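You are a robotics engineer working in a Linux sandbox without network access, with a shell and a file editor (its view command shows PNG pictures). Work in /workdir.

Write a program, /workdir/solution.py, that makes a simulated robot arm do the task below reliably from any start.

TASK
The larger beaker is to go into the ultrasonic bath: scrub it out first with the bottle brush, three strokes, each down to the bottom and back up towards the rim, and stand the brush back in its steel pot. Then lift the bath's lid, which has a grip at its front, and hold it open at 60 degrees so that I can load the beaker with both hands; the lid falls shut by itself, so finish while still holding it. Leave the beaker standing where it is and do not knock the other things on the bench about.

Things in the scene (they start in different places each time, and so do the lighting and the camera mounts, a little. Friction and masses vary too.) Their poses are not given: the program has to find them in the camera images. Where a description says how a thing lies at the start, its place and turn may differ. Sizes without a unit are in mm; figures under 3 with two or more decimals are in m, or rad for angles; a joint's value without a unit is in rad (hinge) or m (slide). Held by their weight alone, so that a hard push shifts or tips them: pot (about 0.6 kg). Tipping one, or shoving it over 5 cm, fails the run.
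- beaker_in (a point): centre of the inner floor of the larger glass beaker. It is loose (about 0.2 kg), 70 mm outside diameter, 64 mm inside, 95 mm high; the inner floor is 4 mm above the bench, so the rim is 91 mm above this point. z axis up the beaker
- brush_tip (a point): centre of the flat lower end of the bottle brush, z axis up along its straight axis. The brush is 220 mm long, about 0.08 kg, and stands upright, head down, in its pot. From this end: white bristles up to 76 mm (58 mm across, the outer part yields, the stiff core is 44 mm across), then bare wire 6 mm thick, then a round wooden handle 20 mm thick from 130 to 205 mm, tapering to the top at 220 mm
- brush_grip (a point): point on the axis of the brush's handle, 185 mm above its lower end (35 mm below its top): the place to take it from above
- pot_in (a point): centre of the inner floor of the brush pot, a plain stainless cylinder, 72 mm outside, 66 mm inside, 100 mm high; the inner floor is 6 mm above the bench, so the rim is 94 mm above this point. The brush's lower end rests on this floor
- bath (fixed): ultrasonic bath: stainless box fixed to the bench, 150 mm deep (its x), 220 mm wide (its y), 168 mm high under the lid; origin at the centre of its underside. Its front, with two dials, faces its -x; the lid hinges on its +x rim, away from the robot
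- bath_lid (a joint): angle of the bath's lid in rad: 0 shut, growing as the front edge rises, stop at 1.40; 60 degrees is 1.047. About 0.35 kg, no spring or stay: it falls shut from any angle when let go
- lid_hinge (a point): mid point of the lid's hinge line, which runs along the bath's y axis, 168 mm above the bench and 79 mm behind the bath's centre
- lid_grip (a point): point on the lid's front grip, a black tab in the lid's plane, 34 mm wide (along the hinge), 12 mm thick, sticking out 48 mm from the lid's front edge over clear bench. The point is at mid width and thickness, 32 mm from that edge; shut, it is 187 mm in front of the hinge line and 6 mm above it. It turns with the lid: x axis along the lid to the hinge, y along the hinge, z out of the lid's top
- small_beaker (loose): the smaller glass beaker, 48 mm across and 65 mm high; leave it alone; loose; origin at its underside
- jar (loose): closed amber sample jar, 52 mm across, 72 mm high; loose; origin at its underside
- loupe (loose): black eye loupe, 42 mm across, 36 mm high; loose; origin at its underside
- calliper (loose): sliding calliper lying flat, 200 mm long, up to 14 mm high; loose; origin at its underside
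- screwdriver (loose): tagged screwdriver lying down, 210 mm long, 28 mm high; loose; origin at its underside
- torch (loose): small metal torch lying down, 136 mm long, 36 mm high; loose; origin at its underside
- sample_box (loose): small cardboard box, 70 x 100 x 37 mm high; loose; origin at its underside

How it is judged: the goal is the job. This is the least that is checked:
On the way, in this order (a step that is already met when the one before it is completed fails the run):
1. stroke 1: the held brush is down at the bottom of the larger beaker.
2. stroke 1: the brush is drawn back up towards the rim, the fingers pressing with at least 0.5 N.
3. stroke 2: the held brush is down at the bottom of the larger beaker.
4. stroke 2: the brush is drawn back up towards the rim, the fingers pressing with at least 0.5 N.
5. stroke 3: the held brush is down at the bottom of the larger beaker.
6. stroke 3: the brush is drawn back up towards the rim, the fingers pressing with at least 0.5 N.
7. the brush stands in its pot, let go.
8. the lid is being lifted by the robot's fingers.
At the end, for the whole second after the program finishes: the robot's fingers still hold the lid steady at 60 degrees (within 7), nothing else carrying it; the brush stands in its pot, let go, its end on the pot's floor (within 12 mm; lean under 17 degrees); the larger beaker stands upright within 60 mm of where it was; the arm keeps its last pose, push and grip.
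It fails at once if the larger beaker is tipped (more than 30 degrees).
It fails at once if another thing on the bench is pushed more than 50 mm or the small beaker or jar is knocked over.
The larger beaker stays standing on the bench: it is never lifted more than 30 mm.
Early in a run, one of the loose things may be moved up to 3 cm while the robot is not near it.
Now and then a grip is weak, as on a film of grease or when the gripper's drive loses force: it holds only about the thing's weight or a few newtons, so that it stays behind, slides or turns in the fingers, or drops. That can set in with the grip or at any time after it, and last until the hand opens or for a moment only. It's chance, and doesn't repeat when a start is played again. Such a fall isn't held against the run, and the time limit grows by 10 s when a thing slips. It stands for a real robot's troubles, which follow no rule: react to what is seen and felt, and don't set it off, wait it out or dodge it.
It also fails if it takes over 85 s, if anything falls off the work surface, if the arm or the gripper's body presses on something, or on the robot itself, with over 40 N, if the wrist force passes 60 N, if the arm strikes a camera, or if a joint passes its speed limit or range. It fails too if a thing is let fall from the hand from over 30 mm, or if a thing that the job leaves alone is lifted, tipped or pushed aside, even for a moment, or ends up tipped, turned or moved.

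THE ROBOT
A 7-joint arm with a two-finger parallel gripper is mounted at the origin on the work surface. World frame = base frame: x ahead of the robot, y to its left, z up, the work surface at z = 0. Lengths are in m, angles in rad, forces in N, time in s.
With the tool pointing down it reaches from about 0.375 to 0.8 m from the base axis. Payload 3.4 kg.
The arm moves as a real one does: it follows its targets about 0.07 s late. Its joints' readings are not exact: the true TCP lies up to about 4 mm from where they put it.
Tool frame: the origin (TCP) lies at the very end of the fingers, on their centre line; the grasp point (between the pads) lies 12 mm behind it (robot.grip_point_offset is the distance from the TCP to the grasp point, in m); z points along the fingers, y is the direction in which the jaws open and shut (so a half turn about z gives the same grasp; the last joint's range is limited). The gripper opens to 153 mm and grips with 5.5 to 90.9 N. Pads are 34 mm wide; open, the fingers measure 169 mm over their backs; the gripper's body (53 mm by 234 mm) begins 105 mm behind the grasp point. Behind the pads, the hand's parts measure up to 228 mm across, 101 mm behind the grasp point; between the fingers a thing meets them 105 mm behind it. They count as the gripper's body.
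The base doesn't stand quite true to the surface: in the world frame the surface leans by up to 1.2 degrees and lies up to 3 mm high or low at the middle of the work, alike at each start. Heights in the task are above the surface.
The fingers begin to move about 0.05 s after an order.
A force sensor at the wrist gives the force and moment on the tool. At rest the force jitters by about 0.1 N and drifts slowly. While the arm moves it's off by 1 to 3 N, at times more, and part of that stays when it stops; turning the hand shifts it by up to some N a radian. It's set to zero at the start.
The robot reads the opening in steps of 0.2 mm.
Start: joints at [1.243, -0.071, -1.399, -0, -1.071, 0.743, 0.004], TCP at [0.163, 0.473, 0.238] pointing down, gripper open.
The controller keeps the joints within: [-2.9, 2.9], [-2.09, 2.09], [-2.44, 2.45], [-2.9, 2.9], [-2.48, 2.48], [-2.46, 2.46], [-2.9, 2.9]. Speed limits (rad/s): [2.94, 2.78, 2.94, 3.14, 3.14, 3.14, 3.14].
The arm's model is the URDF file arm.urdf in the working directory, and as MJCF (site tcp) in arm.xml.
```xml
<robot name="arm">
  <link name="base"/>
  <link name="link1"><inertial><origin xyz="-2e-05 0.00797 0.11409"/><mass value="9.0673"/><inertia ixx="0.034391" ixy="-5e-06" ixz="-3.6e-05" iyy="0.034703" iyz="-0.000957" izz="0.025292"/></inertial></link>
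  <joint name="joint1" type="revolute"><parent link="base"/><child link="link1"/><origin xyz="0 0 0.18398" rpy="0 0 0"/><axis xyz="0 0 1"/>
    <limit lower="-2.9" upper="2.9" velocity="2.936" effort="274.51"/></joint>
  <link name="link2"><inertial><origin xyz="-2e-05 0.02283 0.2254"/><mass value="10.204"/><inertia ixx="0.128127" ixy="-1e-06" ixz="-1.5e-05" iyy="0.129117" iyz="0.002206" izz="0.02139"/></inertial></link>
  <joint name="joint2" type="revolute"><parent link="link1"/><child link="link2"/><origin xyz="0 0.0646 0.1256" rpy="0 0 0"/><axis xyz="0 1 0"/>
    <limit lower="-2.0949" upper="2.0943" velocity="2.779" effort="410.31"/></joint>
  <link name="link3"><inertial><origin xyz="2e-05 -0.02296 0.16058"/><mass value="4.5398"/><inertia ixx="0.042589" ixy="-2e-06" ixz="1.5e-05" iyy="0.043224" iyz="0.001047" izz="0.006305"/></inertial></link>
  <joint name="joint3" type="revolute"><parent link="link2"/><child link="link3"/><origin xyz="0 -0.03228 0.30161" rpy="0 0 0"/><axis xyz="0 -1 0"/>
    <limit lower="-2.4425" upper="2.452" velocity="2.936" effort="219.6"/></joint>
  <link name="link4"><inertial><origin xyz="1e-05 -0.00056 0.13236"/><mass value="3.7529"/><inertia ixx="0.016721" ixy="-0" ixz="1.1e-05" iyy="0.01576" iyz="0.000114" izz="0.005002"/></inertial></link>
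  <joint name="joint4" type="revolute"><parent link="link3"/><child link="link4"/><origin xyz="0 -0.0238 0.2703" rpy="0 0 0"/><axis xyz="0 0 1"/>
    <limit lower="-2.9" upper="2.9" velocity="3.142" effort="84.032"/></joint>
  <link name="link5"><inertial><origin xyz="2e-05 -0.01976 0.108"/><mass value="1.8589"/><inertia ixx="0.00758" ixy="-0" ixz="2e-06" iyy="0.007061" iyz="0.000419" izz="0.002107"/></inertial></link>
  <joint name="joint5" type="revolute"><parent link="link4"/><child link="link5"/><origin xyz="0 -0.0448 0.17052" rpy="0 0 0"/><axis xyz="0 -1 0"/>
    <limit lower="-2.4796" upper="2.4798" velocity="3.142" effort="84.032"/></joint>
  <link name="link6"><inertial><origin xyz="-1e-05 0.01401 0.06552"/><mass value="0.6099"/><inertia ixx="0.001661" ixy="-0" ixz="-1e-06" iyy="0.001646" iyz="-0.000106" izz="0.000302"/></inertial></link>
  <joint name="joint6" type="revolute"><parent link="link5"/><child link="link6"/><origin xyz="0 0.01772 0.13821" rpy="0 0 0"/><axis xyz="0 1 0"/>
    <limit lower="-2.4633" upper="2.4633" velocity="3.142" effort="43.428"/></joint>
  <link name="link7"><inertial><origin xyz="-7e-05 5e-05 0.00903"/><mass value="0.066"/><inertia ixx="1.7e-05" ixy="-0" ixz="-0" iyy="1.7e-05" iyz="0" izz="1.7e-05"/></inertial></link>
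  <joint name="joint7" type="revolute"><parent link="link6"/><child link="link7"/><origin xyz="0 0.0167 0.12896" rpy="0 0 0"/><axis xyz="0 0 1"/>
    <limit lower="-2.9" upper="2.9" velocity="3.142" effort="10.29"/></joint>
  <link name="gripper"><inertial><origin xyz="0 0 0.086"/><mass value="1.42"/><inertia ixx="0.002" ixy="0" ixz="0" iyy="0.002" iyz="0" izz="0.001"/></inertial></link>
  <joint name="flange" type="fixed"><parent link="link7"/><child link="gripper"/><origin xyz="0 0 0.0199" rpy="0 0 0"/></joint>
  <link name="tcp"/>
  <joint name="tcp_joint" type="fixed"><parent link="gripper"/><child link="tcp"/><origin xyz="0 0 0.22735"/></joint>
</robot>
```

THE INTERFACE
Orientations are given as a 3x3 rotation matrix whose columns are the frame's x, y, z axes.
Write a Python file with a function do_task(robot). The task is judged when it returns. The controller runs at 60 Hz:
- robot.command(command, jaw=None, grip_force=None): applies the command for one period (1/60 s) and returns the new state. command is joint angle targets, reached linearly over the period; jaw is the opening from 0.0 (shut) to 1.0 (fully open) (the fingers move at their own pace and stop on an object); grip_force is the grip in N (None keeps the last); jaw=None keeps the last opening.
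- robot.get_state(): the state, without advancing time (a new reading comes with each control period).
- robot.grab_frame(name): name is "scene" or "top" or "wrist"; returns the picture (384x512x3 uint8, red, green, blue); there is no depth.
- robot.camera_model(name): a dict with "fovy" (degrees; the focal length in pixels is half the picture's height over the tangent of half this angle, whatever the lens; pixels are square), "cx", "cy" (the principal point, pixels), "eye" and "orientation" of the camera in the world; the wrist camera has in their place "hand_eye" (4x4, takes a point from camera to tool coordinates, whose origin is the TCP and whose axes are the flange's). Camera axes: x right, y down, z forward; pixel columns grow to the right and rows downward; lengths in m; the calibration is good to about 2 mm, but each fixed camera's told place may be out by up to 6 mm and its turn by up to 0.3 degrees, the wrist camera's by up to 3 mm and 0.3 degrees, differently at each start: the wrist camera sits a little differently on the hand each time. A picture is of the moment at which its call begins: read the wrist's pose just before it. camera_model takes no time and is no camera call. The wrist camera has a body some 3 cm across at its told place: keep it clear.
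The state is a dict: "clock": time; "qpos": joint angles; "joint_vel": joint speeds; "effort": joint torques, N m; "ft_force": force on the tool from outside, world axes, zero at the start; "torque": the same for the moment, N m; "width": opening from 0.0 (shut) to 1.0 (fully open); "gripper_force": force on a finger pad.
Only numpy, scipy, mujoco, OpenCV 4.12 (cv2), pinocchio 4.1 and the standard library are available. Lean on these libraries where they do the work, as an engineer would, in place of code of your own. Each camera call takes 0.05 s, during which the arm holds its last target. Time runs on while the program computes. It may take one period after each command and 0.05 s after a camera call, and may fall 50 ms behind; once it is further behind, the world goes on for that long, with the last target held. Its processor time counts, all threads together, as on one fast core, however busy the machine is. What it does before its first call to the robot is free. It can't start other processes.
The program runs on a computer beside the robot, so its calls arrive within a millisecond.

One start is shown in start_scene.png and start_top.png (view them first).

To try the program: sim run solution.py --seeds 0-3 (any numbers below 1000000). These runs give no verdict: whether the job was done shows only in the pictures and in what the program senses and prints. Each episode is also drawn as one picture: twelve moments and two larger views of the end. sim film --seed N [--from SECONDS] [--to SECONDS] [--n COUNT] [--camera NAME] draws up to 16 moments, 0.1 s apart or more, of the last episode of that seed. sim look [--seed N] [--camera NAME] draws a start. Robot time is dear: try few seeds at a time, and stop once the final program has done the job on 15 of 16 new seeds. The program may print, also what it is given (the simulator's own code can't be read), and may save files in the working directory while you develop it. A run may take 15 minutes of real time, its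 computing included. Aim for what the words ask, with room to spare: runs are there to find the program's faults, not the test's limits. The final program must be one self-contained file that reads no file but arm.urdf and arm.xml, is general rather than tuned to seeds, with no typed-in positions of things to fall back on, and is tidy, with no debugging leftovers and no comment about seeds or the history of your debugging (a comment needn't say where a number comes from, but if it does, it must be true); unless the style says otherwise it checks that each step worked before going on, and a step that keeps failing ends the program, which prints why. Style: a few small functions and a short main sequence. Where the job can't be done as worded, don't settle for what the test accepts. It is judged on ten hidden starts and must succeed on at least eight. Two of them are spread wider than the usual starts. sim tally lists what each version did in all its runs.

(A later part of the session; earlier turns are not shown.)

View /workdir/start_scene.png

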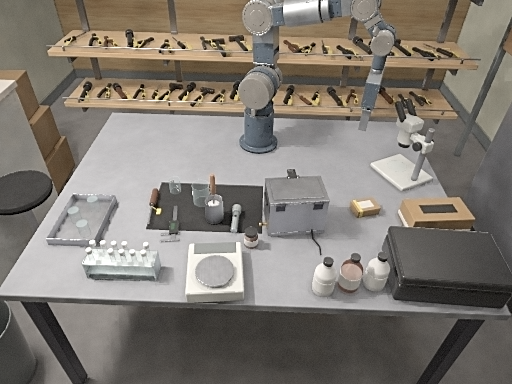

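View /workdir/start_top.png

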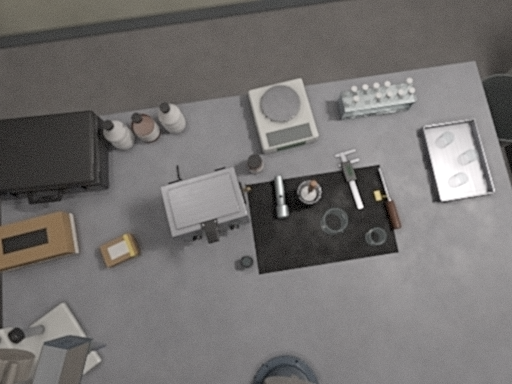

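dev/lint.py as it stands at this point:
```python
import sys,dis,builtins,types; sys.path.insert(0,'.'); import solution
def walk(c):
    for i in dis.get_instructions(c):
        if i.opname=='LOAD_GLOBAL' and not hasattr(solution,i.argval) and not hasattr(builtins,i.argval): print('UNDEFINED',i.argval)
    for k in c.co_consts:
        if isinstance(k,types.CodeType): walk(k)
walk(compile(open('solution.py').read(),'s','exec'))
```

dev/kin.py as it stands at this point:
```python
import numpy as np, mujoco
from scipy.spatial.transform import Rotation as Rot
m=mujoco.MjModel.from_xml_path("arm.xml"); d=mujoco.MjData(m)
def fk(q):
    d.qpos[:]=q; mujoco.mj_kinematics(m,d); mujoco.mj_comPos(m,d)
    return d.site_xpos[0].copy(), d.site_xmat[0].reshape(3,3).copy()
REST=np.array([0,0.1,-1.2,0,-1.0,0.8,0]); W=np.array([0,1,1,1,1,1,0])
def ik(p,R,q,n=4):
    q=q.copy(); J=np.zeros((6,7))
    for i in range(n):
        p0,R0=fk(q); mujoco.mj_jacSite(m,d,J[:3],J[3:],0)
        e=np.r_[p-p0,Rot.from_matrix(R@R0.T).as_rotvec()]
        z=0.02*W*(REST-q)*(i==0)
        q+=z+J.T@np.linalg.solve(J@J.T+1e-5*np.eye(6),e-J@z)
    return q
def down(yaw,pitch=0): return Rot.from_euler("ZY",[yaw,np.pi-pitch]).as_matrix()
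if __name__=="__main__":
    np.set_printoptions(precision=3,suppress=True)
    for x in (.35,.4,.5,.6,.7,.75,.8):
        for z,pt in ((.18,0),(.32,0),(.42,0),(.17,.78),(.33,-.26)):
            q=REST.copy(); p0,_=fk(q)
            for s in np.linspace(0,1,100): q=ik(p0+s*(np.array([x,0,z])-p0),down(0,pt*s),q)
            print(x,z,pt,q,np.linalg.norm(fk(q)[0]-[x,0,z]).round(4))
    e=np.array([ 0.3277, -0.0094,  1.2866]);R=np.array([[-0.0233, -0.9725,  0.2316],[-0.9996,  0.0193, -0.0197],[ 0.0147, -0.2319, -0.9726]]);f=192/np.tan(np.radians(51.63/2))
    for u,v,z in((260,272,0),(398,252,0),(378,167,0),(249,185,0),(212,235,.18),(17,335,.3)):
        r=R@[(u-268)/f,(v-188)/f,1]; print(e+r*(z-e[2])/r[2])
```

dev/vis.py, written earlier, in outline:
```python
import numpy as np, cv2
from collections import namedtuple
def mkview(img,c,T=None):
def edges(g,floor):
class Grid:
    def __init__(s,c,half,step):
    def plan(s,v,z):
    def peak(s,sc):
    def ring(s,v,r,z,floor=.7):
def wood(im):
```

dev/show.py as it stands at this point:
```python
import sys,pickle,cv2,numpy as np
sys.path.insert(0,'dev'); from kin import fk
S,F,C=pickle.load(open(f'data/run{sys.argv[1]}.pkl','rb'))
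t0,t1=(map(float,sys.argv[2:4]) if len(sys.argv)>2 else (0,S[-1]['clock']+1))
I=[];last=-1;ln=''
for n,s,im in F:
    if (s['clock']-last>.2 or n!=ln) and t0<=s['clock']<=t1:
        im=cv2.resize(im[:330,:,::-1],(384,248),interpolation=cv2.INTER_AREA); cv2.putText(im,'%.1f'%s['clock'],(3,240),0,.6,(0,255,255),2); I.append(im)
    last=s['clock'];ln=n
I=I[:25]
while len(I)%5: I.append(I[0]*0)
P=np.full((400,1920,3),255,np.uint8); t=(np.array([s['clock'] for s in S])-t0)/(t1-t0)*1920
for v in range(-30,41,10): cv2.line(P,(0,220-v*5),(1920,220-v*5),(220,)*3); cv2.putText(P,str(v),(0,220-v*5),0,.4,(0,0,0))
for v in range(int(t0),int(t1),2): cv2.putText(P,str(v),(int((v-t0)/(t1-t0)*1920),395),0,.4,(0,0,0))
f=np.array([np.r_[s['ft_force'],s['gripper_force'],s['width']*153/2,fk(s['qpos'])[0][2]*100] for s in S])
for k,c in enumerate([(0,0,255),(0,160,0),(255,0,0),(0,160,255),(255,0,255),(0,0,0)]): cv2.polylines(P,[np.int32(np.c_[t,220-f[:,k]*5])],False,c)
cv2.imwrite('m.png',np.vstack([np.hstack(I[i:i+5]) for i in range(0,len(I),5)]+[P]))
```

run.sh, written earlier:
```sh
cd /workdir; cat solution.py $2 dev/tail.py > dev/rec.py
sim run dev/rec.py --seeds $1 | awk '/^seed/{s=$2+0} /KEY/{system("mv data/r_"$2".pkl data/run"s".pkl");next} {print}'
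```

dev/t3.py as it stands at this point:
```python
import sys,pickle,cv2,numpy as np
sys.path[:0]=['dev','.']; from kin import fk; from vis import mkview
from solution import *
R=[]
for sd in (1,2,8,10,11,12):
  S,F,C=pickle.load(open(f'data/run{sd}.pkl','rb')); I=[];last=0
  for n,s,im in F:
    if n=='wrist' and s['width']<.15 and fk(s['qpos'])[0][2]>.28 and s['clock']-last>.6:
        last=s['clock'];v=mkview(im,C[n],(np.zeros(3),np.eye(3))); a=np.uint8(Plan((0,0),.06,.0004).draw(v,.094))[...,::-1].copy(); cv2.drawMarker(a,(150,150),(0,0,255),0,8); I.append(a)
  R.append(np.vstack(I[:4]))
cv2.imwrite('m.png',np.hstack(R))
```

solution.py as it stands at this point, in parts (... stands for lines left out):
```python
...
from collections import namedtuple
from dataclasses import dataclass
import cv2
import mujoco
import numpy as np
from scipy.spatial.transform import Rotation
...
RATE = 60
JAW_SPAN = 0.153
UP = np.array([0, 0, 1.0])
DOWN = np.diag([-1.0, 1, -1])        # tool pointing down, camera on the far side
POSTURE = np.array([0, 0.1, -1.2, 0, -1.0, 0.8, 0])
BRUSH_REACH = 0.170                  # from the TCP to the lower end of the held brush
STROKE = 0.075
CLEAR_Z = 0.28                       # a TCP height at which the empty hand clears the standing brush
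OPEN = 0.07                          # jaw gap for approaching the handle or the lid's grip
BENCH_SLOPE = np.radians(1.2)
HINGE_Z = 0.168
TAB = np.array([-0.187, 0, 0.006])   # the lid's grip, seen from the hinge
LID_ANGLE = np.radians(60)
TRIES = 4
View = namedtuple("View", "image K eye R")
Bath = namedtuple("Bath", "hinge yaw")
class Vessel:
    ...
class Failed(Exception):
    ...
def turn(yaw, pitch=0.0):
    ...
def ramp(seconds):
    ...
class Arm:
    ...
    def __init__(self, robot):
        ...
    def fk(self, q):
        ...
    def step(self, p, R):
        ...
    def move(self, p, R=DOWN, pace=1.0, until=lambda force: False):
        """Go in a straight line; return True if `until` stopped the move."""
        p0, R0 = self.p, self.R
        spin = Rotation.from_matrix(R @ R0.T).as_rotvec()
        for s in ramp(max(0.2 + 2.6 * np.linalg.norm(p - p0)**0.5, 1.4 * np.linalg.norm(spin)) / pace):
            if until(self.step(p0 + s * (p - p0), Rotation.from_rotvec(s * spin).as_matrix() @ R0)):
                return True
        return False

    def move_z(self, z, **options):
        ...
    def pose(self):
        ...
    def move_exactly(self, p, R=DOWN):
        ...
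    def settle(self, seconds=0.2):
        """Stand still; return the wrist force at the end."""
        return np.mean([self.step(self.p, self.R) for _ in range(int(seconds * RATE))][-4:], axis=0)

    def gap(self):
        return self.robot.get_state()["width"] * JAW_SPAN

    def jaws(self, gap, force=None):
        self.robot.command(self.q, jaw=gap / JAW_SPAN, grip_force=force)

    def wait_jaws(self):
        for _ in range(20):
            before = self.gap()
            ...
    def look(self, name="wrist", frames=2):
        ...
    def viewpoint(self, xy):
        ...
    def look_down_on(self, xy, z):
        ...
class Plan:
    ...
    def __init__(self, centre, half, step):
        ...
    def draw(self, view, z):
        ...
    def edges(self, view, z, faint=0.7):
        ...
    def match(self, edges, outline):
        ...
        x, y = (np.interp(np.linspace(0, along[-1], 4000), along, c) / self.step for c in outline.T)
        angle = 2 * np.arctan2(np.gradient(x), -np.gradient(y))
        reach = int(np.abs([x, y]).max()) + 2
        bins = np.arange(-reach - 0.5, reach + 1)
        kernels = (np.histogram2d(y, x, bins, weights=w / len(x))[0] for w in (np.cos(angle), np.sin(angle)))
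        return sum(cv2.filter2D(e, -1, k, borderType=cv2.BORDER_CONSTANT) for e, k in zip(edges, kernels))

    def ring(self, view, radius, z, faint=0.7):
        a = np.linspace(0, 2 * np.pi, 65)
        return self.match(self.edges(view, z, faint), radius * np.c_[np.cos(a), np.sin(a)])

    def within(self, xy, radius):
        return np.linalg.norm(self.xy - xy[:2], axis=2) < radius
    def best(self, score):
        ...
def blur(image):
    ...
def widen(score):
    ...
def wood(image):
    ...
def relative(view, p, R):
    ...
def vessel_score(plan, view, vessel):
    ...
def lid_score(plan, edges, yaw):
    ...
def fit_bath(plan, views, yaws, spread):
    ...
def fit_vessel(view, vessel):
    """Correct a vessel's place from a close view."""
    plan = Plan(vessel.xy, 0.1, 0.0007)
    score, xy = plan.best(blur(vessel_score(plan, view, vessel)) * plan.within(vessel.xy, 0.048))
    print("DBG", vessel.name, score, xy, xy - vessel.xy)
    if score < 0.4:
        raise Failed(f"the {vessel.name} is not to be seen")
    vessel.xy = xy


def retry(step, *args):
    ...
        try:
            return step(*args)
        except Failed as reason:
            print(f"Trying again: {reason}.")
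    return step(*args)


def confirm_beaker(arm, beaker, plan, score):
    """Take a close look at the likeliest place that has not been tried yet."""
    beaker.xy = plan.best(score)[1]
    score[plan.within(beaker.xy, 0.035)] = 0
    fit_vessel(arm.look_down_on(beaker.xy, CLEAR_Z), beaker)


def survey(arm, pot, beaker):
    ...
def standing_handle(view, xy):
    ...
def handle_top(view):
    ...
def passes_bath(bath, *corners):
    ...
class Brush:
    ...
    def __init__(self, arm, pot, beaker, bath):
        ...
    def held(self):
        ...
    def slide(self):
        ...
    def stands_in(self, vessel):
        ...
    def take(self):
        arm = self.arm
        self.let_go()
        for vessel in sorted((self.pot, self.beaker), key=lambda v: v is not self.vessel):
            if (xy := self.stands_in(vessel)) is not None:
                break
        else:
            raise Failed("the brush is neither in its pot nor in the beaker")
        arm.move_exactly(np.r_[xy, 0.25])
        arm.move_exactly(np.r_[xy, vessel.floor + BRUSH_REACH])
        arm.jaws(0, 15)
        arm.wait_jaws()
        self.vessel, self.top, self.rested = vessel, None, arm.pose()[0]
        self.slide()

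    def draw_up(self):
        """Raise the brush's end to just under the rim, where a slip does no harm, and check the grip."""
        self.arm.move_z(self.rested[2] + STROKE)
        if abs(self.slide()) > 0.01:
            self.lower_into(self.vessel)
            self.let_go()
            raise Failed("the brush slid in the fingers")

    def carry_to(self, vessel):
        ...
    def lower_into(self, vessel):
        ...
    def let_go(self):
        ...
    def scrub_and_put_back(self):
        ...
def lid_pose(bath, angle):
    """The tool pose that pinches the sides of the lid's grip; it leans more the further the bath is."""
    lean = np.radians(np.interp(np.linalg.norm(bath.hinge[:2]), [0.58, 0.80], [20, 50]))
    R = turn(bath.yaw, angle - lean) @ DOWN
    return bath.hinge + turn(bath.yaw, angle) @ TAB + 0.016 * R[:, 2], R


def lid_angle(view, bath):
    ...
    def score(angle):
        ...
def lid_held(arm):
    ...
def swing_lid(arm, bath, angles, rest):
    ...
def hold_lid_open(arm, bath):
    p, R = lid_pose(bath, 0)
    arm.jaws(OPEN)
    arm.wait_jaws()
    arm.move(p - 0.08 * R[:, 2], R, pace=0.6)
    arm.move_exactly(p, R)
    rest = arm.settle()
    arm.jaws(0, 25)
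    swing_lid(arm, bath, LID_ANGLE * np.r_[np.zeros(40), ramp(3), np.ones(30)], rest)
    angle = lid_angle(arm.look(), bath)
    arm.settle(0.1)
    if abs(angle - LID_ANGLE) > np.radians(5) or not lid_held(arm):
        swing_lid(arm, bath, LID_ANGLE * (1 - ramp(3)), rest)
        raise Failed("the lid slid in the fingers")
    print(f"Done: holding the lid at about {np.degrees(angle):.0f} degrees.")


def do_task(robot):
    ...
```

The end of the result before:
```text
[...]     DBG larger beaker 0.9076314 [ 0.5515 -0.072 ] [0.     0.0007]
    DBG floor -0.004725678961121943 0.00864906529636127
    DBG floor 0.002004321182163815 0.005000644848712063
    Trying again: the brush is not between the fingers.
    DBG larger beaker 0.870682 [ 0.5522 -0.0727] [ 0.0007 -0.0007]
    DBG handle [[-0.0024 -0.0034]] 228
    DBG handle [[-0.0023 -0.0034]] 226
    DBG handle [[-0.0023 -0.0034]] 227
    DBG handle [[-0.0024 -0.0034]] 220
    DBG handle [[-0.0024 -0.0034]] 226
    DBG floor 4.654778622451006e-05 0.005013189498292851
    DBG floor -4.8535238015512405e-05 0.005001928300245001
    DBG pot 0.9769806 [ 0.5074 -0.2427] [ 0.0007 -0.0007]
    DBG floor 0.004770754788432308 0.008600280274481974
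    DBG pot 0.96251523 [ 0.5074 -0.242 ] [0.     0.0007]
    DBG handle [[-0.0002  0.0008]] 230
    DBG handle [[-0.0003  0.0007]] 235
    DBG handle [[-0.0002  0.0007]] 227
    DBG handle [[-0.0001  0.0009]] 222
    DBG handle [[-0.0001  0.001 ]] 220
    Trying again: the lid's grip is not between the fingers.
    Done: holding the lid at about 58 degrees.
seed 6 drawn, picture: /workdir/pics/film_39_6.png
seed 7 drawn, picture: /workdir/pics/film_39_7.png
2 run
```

```bash
cd /workdir; sed -i '/DBG/d; s/\[0.58, 0.80\], \[20, 50\]/[0.58, 0.84], [20, 58]/' solution.py; python dev/lint.py
cat > dev/t4.py <<'E'
import sys,pickle,cv2,numpy as np
sys.path[:0]=['dev','.']; from kin import fk; from vis import mkview
from solution import *
b=Vessel("b",.034,.004,.095,True)
for sd in (1,2,3,4,5,6,7,8,9,10,11,12):
  S,F,C=pickle.load(open(f'data/run{sd}.pkl','rb')); o=[]
  for k in (10,12):
    n,s,im=F[k]; v=mkview(np.mean([im,F[k+1][2]],0),C[n],fk(s['qpos'])); P=Plan(v.eye-[.03,0,0],.2,.0007); sc=blur(vessel_score(P,v,b))
    for i in range(4):
        a,xy=P.best(sc); sc[P.within(xy,.03)]=0; o.append(round(float(a),2))
  print(sd,o)
E
python dev/t4.py; bash dev/run.sh 0; bash dev/run.sh 15; python dev/show.py 15
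```

View /workdir/m.png

```text
1 [0.92, 0.6, 0.28, 0.2, 0.93, 0.91, 0.28, 0.22]
2 [0.93, 0.33, 0.27, 0.25, 0.94, 0.75, 0.32, 0.28]
3 [0.9, 0.52, 0.32, 0.28, 0.95, 0.86, 0.29, 0.24]
4 [0.91, 0.37, 0.33, 0.23, 0.93, 0.89, 0.32, 0.26]
5 [0.89, 0.29, 0.26, 0.24, 0.92, 0.62, 0.26, 0.26]
6 [0.93, 0.43, 0.35, 0.31, 0.94, 0.57, 0.3, 0.22]
7 [0.9, 0.53, 0.3, 0.27, 0.95, 0.78, 0.39, 0.33]
8 [0.86, 0.2, 0.19, 0.17, 0.94, 0.25, 0.25, 0.19]
9 [0.88, 0.22, 0.2, 0.2, 0.89, 0.3, 0.27, 0.26]
10 [0.91, 0.3, 0.28, 0.26, 0.93, 0.26, 0.25, 0.25]
11 [0.88, 0.55, 0.37, 0.24, 0.91, 0.19, 0.19, 0.19]
12 [0.86, 0.27, 0.25, 0.23, 0.94, 0.35, 0.34, 0.29]
seed 0: ran (51.98 s, 2.62 s of it while the program computed)
  peaks (forces smoothed over 0.04 s; joint_speed as a share of its limit): {'wrist_N': 12.37, 'joint_speed': 0.52}
  printed:
    Done: holding the lid at about 60 degrees.
seed 0 drawn, picture: /workdir/pics/film_40_0.png
1 run
seed 15: ran (48.48 s, 2.65 s of it while the program computed)
  peaks (forces smoothed over 0.04 s; joint_speed as a share of its limit): {'wrist_N': 13.59, 'joint_speed': 0.38}
  printed:
    Done: holding the lid at about 60 degrees.
seed 15 drawn, picture: /workdir/pics/film_41_15.png
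1 run
```

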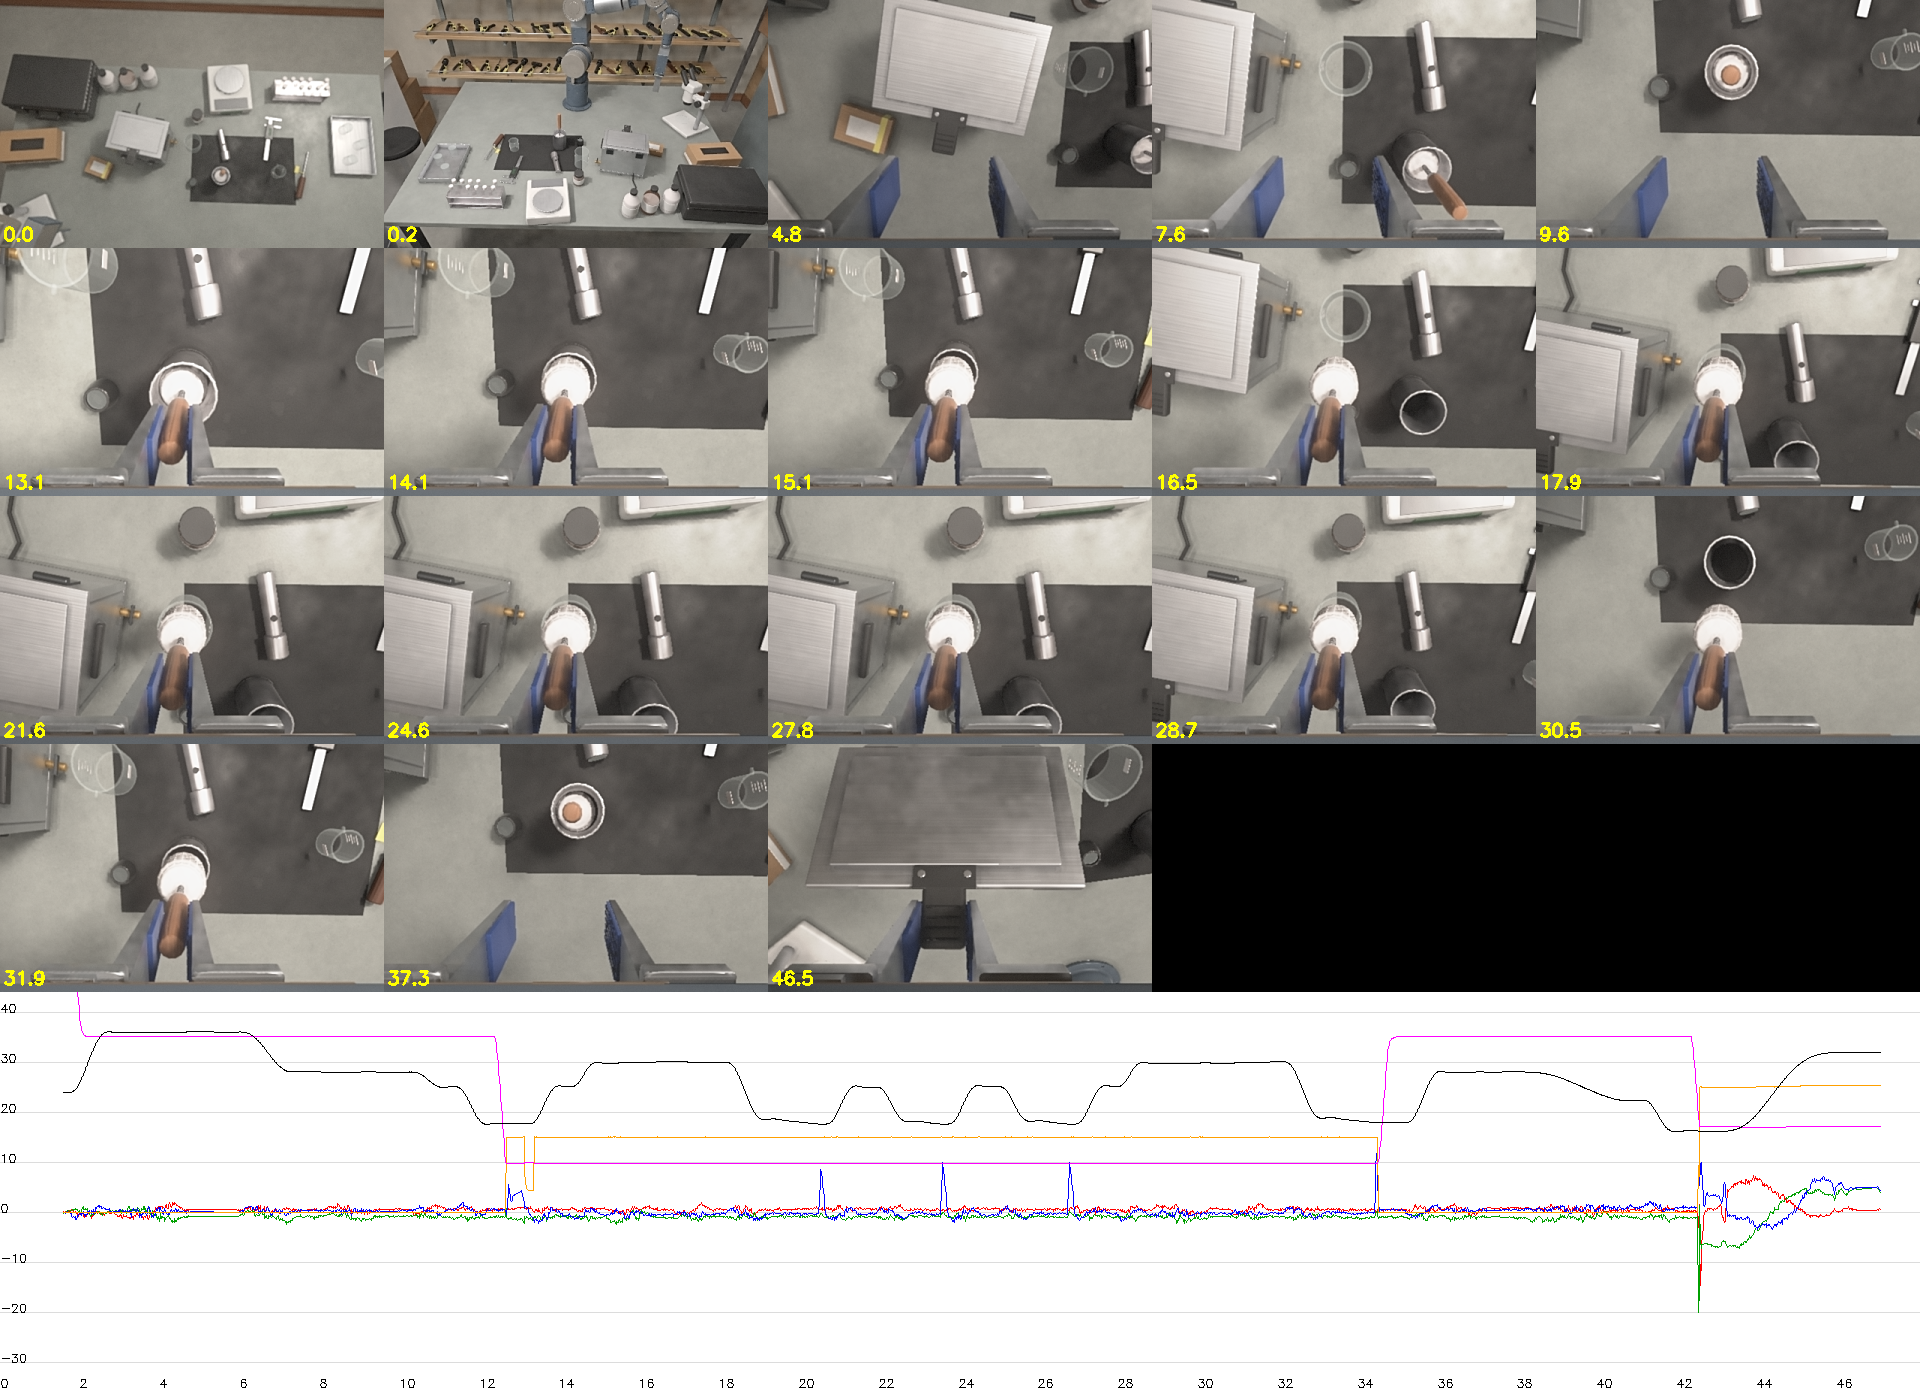

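```bash
cd /workdir; python - <<'E'
s=open('solution.py').read()
def rep(a,b):
    global s
    assert a in s,a
    s=s.replace(a,b)
rep("if score < 0.4:","if score < 0.5:")
rep('''    def jaws(self''','''    def squeezes(self, force):
        return self.robot.get_state()["gripper_force"] > force / 2

    def jaws(self''')
rep("arm.jaws(0, 15)","arm.jaws(0, BRUSH_FORCE)"); rep("arm.jaws(0, 25)","arm.jaws(0, LID_FORCE)")
rep("TRIES = 4","BRUSH_FORCE, LID_FORCE = 15, 25\nTRIES = 4")
rep("if abs(self.slide()) > 0.01:","if abs(self.slide()) > 0.01 or not self.arm.squeezes(BRUSH_FORCE):")
rep('"the brush slid in the fingers"','"the brush is not firmly held"')
rep("or not lid_held(arm):\n        swing","or not (lid_held(arm) and arm.squeezes(LID_FORCE)):\n        swing")
rep('"the lid slid in the fingers"','"the lid is not firmly held at 60 degrees"')
a,b=s.index("def retry"),s.index("def confirm_beaker"); r=s[a:b]; s=s[:a]+s[b:]
rep("def turn(",r+"def turn(")
rep('''        for s in ramp(max(0.2 + 2.6 * np.linalg.norm(p - p0)**0.5, 1.4 * np.linalg.norm(spin)) / pace):''','''        seconds = max(0.2 + 2.6 * np.linalg.norm(p - p0)**0.5, 1.4 * np.linalg.norm(spin))
        for s in ramp(seconds / pace):''')
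rep("def ring(self, view, radius, z, faint=0.7)","def ring(self, view, radius, z)"); rep("self.edges(view, z, faint)","self.edges(view, z)")
open('solution.py','w').write(s)
E
python dev/lint.py; cat solution.py; sim run solution.py --seeds 100-103
```

```text
"""Scrub the larger beaker, put the brush back, then hold the bath's lid open at 60 degrees."""
from collections import namedtuple
from dataclasses import dataclass

import cv2
import mujoco
import numpy as np
from scipy.spatial.transform import Rotation

cv2.setNumThreads(1)

RATE = 60
JAW_SPAN = 0.153
UP = np.array([0, 0, 1.0])
DOWN = np.diag([-1.0, 1, -1])        # tool pointing down, camera on the far side
POSTURE = np.array([0, 0.1, -1.2, 0, -1.0, 0.8, 0])
BRUSH_REACH = 0.170                  # from the TCP to the lower end of the held brush
STROKE = 0.075
CLEAR_Z = 0.28                       # a TCP height at which the empty hand clears the standing brush
OPEN = 0.07                          # jaw gap for approaching the handle or the lid's grip
BENCH_SLOPE = np.radians(1.2)
HINGE_Z = 0.168
TAB = np.array([-0.187, 0, 0.006])   # the lid's grip, seen from the hinge
LID_ANGLE = np.radians(60)
BRUSH_FORCE, LID_FORCE = 15, 25
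TRIES = 4

View = namedtuple("View", "image K eye R")
Bath = namedtuple("Bath", "hinge yaw")


@dataclass
class Vessel:
    name: str
    radius: float
    floor: float
    rim: float
    glass: bool
    xy: np.ndarray = None


class Failed(Exception):
    """A step did not work."""


def retry(step, *args):
    for _ in range(TRIES - 1):
        try:
            return step(*args)
        except Failed as reason:
            print(f"Trying again: {reason}.")
    return step(*args)


def turn(yaw, pitch=0.0):
    return Rotation.from_euler("ZY", [yaw, pitch]).as_matrix()


def ramp(seconds):
    """A smooth rise from 0 to 1, one value per control period."""
    s = np.linspace(0, 1, int(seconds * RATE) + 2)[1:]
    return s**3 * (10 - 15 * s + 6 * s * s)


class Arm:
    """Cartesian motion, gripper and cameras."""

    def __init__(self, robot):
        self.robot = robot
        self.model = mujoco.MjModel.from_xml_path("arm.xml")
        self.data = mujoco.MjData(self.model)
        self.q = np.array(robot.get_state()["qpos"])
        self.p, self.R = self.fk(self.q)

    def fk(self, q):
        self.data.qpos[:] = q
        mujoco.mj_kinematics(self.model, self.data)
        mujoco.mj_comPos(self.model, self.data)
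        return self.data.site_xpos[0].copy(), self.data.site_xmat[0].reshape(3, 3).copy()

    def step(self, p, R):
        """Command a nearby tool pose for one period; return the wrist force."""
        q, J = self.q.copy(), np.zeros((6, 7))
        for pull in (0.02, 0, 0):
            p0, R0 = self.fk(q)
            mujoco.mj_jacSite(self.model, self.data, J[:3], J[3:], 0)
            error = np.r_[p - p0, Rotation.from_matrix(R @ R0.T).as_rotvec()]
            relax = pull * (POSTURE - q) * [0, 1, 1, 1, 1, 1, 0]
            q += relax + J.T @ np.linalg.solve(J @ J.T + 1e-4 * np.eye(6), error - J @ relax)
        if np.abs(q - self.q).max() * RATE > 2.6 or np.any(np.abs(q) > self.model.jnt_range[:, 1] - 0.03):
            raise Failed(f"the arm cannot reach {p.round(3)}")
        self.q, self.p, self.R = q, p, R
        return np.array(self.robot.command(q)["ft_force"])

    def move(self, p, R=DOWN, pace=1.0, until=lambda force: False):
        """Go in a straight line; return True if `until` stopped the move."""
        p0, R0 = self.p, self.R
        spin = Rotation.from_matrix(R @ R0.T).as_rotvec()
        seconds = max(0.2 + 2.6 * np.linalg.norm(p - p0)**0.5, 1.4 * np.linalg.norm(spin))
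        for s in ramp(seconds / pace):
            if until(self.step(p0 + s * (p - p0), Rotation.from_rotvec(s * spin).as_matrix() @ R0)):
                return True
        return False

    def move_z(self, z, **options):
        return self.move(np.r_[self.p[:2], z], self.R, **options)

    def pose(self):
        return self.fk(self.robot.get_state()["qpos"])

    def move_exactly(self, p, R=DOWN):
        """Move, then take out the few millimetres by which the joints stop short."""
        self.move(p, R)
        self.settle(0.15)
        for _ in range(40):
            error = p - self.pose()[0]
            if np.linalg.norm(error) < 0.001:
                break
            self.step(self.p + 0.06 * error, R)

    def settle(self, seconds=0.2):
        """Stand still; return the wrist force at the end."""
        return np.mean([self.step(self.p, self.R) for _ in range(int(seconds * RATE))][-4:], axis=0)

    def gap(self):
        return self.robot.get_state()["width"] * JAW_SPAN

    def squeezes(self, force):
        return self.robot.get_state()["gripper_force"] > force / 2

    def jaws(self, gap, force=None):
        self.robot.command(self.q, jaw=gap / JAW_SPAN, grip_force=force)

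    def wait_jaws(self):
        for _ in range(20):
            before = self.gap()
            self.settle(0.15)
            if abs(self.gap() - before) < 0.0005:
                break

    def look(self, name="wrist", frames=2):
        p, R = self.pose()
        image = np.mean([self.robot.grab_frame(name) for _ in range(frames)], axis=0, dtype=np.float32)
        image /= np.median(((image + 1) / (image[..., 1:2] + 1))[::8, ::8], axis=(0, 1))  # white balance
        camera = self.robot.camera_model(name)
        f = len(image) / 2 / np.tan(np.radians(camera["fovy"]) / 2)
        K = np.array([[f, 0, camera["cx"]], [0, f, camera["cy"]], [0, 0, 1]])
        if name == "wrist":
            return View(image, K, p + R @ camera["hand_eye"][:3, 3], R @ camera["hand_eye"][:3, :3])
        return View(image, K, camera["eye"], camera["orientation"])

    def viewpoint(self, xy):
        """Where the TCP must be for the wrist camera to stand straight above xy."""
        return xy[:2] - (DOWN @ self.robot.camera_model("wrist")["hand_eye"][:3, 3])[:2]

    def look_down_on(self, xy, z):
        self.move(np.r_[self.viewpoint(xy), z])
        self.settle()
        return self.look()


# Vision: pictures are redrawn as plans at a known height, where outlines have their true size.

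class Plan:
    """A square grid of candidate positions."""

    def __init__(self, centre, half, step):
        self.step, self.size = step, 2 * round(half / step) + 1
        self.xy = np.asarray(centre[:2]) + step * (np.indices((self.size,) * 2).T - self.size // 2)

    def draw(self, view, z):
        H = view.K @ view.R.T @ np.c_[self.step * np.eye(3, 2), np.r_[self.xy[0, 0], z] - view.eye]
        return cv2.warpPerspective(view.image, H, (self.size,) * 2, borderMode=cv2.BORDER_REPLICATE,
                                   flags=cv2.INTER_LINEAR | cv2.WARP_INVERSE_MAP)

    def edges(self, view, z, faint=0.7):
        """Edge directions as doubled angles, so that neither contrast nor its sign matters."""
        gy, gx = np.gradient(blur(self.draw(view, z).mean(axis=2)))
        return np.array([blur(gx**2 - gy**2), blur(2 * gx * gy)]) / (blur(gx**2 + gy**2) + faint**2)

    def match(self, edges, outline):
        """How well (up to 1) the edges follow a polyline placed at each grid point."""
        along = np.r_[0, np.cumsum(np.linalg.norm(np.diff(outline, axis=0), axis=1))]
        x, y = (np.interp(np.linspace(0, along[-1], 4000), along, c) / self.step for c in outline.T)
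        angle = 2 * np.arctan2(np.gradient(x), -np.gradient(y))
        reach = int(np.abs([x, y]).max()) + 2
        bins = np.arange(-reach - 0.5, reach + 1)
        kernels = (np.histogram2d(y, x, bins, weights=w / len(x))[0] for w in (np.cos(angle), np.sin(angle)))
        return sum(cv2.filter2D(e, -1, k, borderType=cv2.BORDER_CONSTANT) for e, k in zip(edges, kernels))

    def ring(self, view, radius, z):
        a = np.linspace(0, 2 * np.pi, 65)
        return self.match(self.edges(view, z), radius * np.c_[np.cos(a), np.sin(a)])

    def within(self, xy, radius):
        return np.linalg.norm(self.xy - xy[:2], axis=2) < radius

    def best(self, score):
        return score.max(), self.xy[np.unravel_index(score.argmax(), score.shape)]


def blur(image):
    return cv2.GaussianBlur(image, (0, 0), 1)


def widen(score):
    """Spread a score's peaks, so that cameras that disagree a little still add up."""
    return blur(cv2.dilate(np.float32(score), np.ones((5, 5))))


def wood(image):
    r, g, b = np.moveaxis(image, -1, 0)
    return np.clip(((r - g) / (r + 10) - 0.10) / 0.12, 0, 1) * (g > b)


def relative(view, p, R):
    """The same view, expressed in the frame (p, R)."""
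    return view._replace(eye=R.T @ (view.eye - p), R=R.T @ view.R)


def vessel_score(plan, view, vessel):
    rim = plan.ring(view, vessel.radius, vessel.rim)
    return 0.6 * rim + 0.4 * plan.ring(view, vessel.radius, vessel.floor) if vessel.glass else rim


def lid_score(plan, edges, yaw):
    half = np.array([[-0.004, 0], [-0.004, 0.11], [-0.155, 0.11], [-0.155, 0.017], [-0.203, 0.017]])
    outline = np.r_[half, half[::-1] * [1, -1]] @ turn(yaw)[:2, :2].T
    return 0.7 * plan.match(edges, outline) + 0.3 * plan.match(edges, outline[3:7])


def fit_bath(plan, views, yaws, spread):
    edges = [plan.edges(view, HINGE_Z + 0.008, faint=1.5) for view in views]
    fits = [(*plan.best(np.mean([spread(lid_score(plan, e, yaw)) for e in edges], axis=0)), yaw) for yaw in yaws]
    score, xy, yaw = max(fits, key=lambda fit: fit[0])
    if score < 0.3:
        raise Failed("the bath's lid is not to be seen")
    return Bath(np.r_[xy, HINGE_Z], yaw)


def fit_vessel(view, vessel):
    """Correct a vessel's place from a close view."""
    plan = Plan(vessel.xy, 0.1, 0.0007)
    score, xy = plan.best(blur(vessel_score(plan, view, vessel)) * plan.within(vessel.xy, 0.048))
    if score < 0.5:
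        raise Failed(f"the {vessel.name} is not to be seen")
    vessel.xy = xy


def confirm_beaker(arm, beaker, plan, score):
    """Take a close look at the likeliest place that has not been tried yet."""
    beaker.xy = plan.best(score)[1]
    score[plan.within(beaker.xy, 0.035)] = 0
    fit_vessel(arm.look_down_on(beaker.xy, CLEAR_Z), beaker)


def survey(arm, pot, beaker):
    """Find the pot, the beaker and the bath; return the bath."""
    views = [arm.look(name, 4) for name in ("top", "scene")]
    plan = Plan((0.52, -0.05), 0.5, 0.002)
    reach = plan.within(np.zeros(2), 0.83) & ~plan.within(np.zeros(2), 0.3)
    score = sum(widen(np.mean([wood(plan.draw(v, z)) for z in (0.15, 0.17, 0.19, 0.21)], axis=0))
                + widen(vessel_score(plan, v, pot)) for v in views)
    pot.xy = plan.best(score * reach)[1]
    score = sum(w * widen(vessel_score(plan, v, beaker)) for v, w in zip(views, (0.6, 0.4)))
    bath = fit_bath(Plan((0.6, 0.1), 0.42, 0.003), views, np.radians(np.arange(-45, 46, 3)), widen)

    arm.jaws(OPEN)
    arm.move(arm.p * [0.9, 0.9, 0] + 0.36 * UP, arm.R)
    centre = bath.hinge + turn(bath.yaw) @ [-0.08, 0, 0]
    yaws = bath.yaw + np.radians(np.linspace(-4, 4, 25))
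    bath = fit_bath(Plan(centre, 0.18, 0.001), [arm.look_down_on(centre, 0.36)], yaws, blur)
    retry(confirm_beaker, arm, beaker, plan, score * reach * ~plan.within(pot.xy, 0.06))
    return bath


def standing_handle(view, xy):
    """Where the handle of a brush standing near xy is, seen from above; None if there is none."""
    plan = Plan(xy, 0.09, 0.001)
    _, _, stats, centres = cv2.connectedComponentsWithStats(np.uint8(wood(plan.draw(view, 0.195)) > 0.5))
    area = stats[:, cv2.CC_STAT_AREA]
    found = plan.xy[0, 0] + plan.step * centres[(area > 130) & (area < 750)]
    found = found[np.linalg.norm(found - xy, axis=1) < 0.04]
    return min(found, key=lambda p: np.linalg.norm(p - xy), default=None)


def handle_top(view):
    """How far along the tool's z the wood of the held handle begins (the view is in the tool frame)."""
    plan = Plan((-0.02, 0), 0.06, 0.001)
    side = plan.draw(relative(view, np.zeros(3), turn(0, -np.pi / 2)), -0.009)
    r, _, b = blur(side)[np.abs(plan.xy[:, 0, 1]) < 0.005].mean(axis=0).T
    warmth = (r - b) / (r + b + 10)
    return plan.xy[0, np.cumsum(warmth - 0.5 * np.percentile(warmth, 80))[:90].argmin(), 0]


def passes_bath(bath, *corners):
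    """Whether a brush carried along these points would come too close to the bath."""
    x, y = ((np.linspace(corners[:-1], corners[1:], 40) - bath.hinge[:2]) @ turn(bath.yaw)[:2, :2]).T
    return np.any((np.abs(x + 0.1) < 0.145) & (np.abs(y) < 0.16))


class Brush:
    """The work with the brush. It remembers its progress, so that it can resume after a slip."""

    def __init__(self, arm, pot, beaker, bath):
        self.arm, self.pot, self.beaker, self.bath = arm, pot, beaker, bath
        self.strokes = 0
        self.vessel = pot    # what it is in or above
        self.top = None      # handle_top when it was gripped
        self.rested = None   # the TCP when it last rested on a floor

    def held(self):
        return 0.012 < self.arm.gap() < 0.028

    def slide(self):
        """How far the brush has slid down in the fingers since it was gripped."""
        self.arm.settle(0.1)
        if not self.held():
            raise Failed("the brush is not between the fingers")
        top = handle_top(relative(self.arm.look(frames=1), *self.arm.pose()))
        if self.top is None:
            self.top = top
        return top - self.top

    def stands_in(self, vessel):
        """The handle's place once it has stopped rocking; None if the brush is not in this vessel."""
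        fit_vessel(self.arm.look_down_on(vessel.xy, CLEAR_Z), vessel)
        seen = []
        for _ in range(60):
            seen.append(standing_handle(self.arm.look(frames=1), vessel.xy))
            if seen[-1] is None:
                return None
            if len(seen) >= 5 and np.ptp(seen[-8:], axis=0).max() < 0.006:
                break
            self.arm.settle(0.07)
        return np.mean(seen[-8:], axis=0)

    def take(self):
        arm = self.arm
        self.let_go()
        for vessel in sorted((self.pot, self.beaker), key=lambda v: v is not self.vessel):
            if (xy := self.stands_in(vessel)) is not None:
                break
        else:
            raise Failed("the brush is neither in its pot nor in the beaker")
        arm.move_exactly(np.r_[xy, 0.25])
        arm.move_exactly(np.r_[xy, vessel.floor + BRUSH_REACH])
        arm.jaws(0, BRUSH_FORCE)
        arm.wait_jaws()
        self.vessel, self.top, self.rested = vessel, None, arm.pose()[0]
        self.slide()

    def draw_up(self):
        """Raise the brush's end to just under the rim, where a slip does no harm, and check the grip."""
        self.arm.move_z(self.rested[2] + STROKE)
        if abs(self.slide()) > 0.01 or not self.arm.squeezes(BRUSH_FORCE):
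            self.lower_into(self.vessel)
            self.let_go()
            raise Failed("the brush is not firmly held")

    def carry_to(self, vessel):
        arm = self.arm
        high = passes_bath(self.bath, arm.p[:2], arm.viewpoint(vessel.xy), vessel.xy)
        z = BRUSH_REACH + (0.205 if high else 0.128)
        arm.move_z(z)
        fit_vessel(arm.look_down_on(vessel.xy, z + max(self.slide(), 0)), vessel)
        arm.move_exactly(np.r_[vessel.xy, z + max(self.slide(), 0)])
        self.vessel = vessel

    def lower_into(self, vessel):
        """Go down to just above the vessel's floor, then creep until the floor is felt."""
        arm = self.arm
        if self.vessel is not vessel:
            self.carry_to(vessel)
        doubt = 0.005 + BENCH_SLOPE * np.linalg.norm(arm.p[:2] - self.rested[:2])
        slide, rest = self.slide(), arm.settle(0.07)
        if arm.move_z(self.rested[2] + max(slide, 0) + doubt, until=lambda f: f[2] - rest[2] > 6 or not self.held()):
            self.vessel = None
            raise Failed(f"the brush caught or slipped on its way down the {vessel.name}")
        rest = arm.settle(0.15)
        while arm.step(arm.p - 0.008 / RATE * UP, arm.R)[2] - rest[2] < 2:
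            if arm.pose()[0][2] < self.rested[2] + min(slide, 0) - doubt - 0.004:
                self.let_go()
                raise Failed("the grip was too weak to feel the floor")
        self.rested = arm.pose()[0] - slide * UP
        arm.step(arm.p + 0.0005 * UP, arm.R)

    def let_go(self):
        self.arm.jaws(OPEN)
        self.arm.wait_jaws()
        self.arm.move_z(max(CLEAR_Z, self.arm.p[2]))

    def scrub_and_put_back(self):
        if not self.held():
            self.take()
            self.draw_up()
        while self.strokes < 3:
            self.lower_into(self.beaker)
            self.draw_up()
            self.strokes += 1
        self.lower_into(self.pot)
        self.let_go()
        if self.stands_in(self.pot) is None:
            raise Failed("the brush does not stand in its pot")


def lid_pose(bath, angle):
    """The tool pose that pinches the sides of the lid's grip; it leans more the further the bath is."""
    lean = np.radians(np.interp(np.linalg.norm(bath.hinge[:2]), [0.58, 0.84], [20, 58]))
    R = turn(bath.yaw, angle - lean) @ DOWN
    return bath.hinge + turn(bath.yaw, angle) @ TAB + 0.016 * R[:, 2], R


def lid_angle(view, bath):
    """The angle, near the wanted one, at which the lid's outline fits the view best."""
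    plan = Plan((-0.09, 0), 0.14, 0.001)

    def score(angle):
        edges = plan.edges(relative(view, bath.hinge, turn(bath.yaw, angle)), 0.008, faint=1.5)
        return lid_score(plan, edges, 0)[plan.within(np.zeros(2), 0.01)].max()

    return max(LID_ANGLE + np.radians(np.arange(-10, 11, 2)), key=score)


def lid_held(arm):
    return abs(arm.gap() - 0.034) < 0.006


def swing_lid(arm, bath, angles, rest):
    """Follow the grip's arc, yielding to whatever force the hinge puts up."""
    give = arm.p - lid_pose(bath, angles[0])[0]
    for angle in angles:
        p, R = lid_pose(bath, angle)
        force = arm.step(p + give, R) - rest
        give += 0.001 / RATE * (force - np.clip(force, -5, 5))
        if angle > 0 and not lid_held(arm):
            raise Failed("the lid's grip is not between the fingers")


def hold_lid_open(arm, bath):
    p, R = lid_pose(bath, 0)
    arm.jaws(OPEN)
    arm.wait_jaws()
    arm.move(p - 0.08 * R[:, 2], R, pace=0.6)
    arm.move_exactly(p, R)
    rest = arm.settle()
    arm.jaws(0, LID_FORCE)
    swing_lid(arm, bath, LID_ANGLE * np.r_[np.zeros(40), ramp(3), np.ones(30)], rest)
    angle = lid_angle(arm.look(), bath)
    arm.settle(0.1)
    if abs(angle - LID_ANGLE) > np.radians(5) or not (lid_held(arm) and arm.squeezes(LID_FORCE)):
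        swing_lid(arm, bath, LID_ANGLE * (1 - ramp(3)), rest)
        raise Failed("the lid is not firmly held at 60 degrees")
    print(f"Done: holding the lid at about {np.degrees(angle):.0f} degrees.")


def do_task(robot):
    arm = Arm(robot)
    pot = Vessel("pot", radius=0.035, floor=0.006, rim=0.100, glass=False)
    beaker = Vessel("larger beaker", radius=0.034, floor=0.004, rim=0.095, glass=True)
    try:
        bath = survey(arm, pot, beaker)
        retry(Brush(arm, pot, beaker, bath).scrub_and_put_back)
        retry(hold_lid_open, arm, bath)
    except Failed as reason:
        print(f"Stopped: {reason}.")
seed 100: ran (48.07 s, 2.75 s of it while the program computed)
  peaks (forces smoothed over 0.04 s; joint_speed as a share of its limit): {'wrist_N': 9.03, 'joint_speed': 0.37}
  printed:
    Done: holding the lid at about 62 degrees.
seed 101: ran (50.22 s, 2.73 s of it while the program computed)
  peaks (forces smoothed over 0.04 s; joint_speed as a share of its limit): {'wrist_N': 11.39, 'joint_speed': 0.4}
  printed:
    Done: holding the lid at about 58 degrees.
seed 102: ran (49.41 s, 2.71 s of it while the program computed)
  peaks (forces smoothed over 0.04 s; joint_speed as a share of its limit): {'wrist_N': 8.86, 'joint_speed': 0.36}
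  printed:
    Done: holding the lid at about 60 degrees.
seed 103: ran (51.08 s, 2.77 s of it while the program computed)
  peaks (forces smoothed over 0.04 s; joint_speed as a share of its limit): {'wrist_N': 11.63, 'joint_speed': 0.38}
  printed:
    Done: holding the lid at about 60 degrees.
seed 100 drawn, picture: /workdir/pics/film_45_100.png
seed 101 drawn, picture: /workdir/pics/film_45_101.png
seed 102 drawn, picture: /workdir/pics/film_45_102.png
seed 103 drawn, picture: /workdir/pics/film_45_103.png
4 run
```

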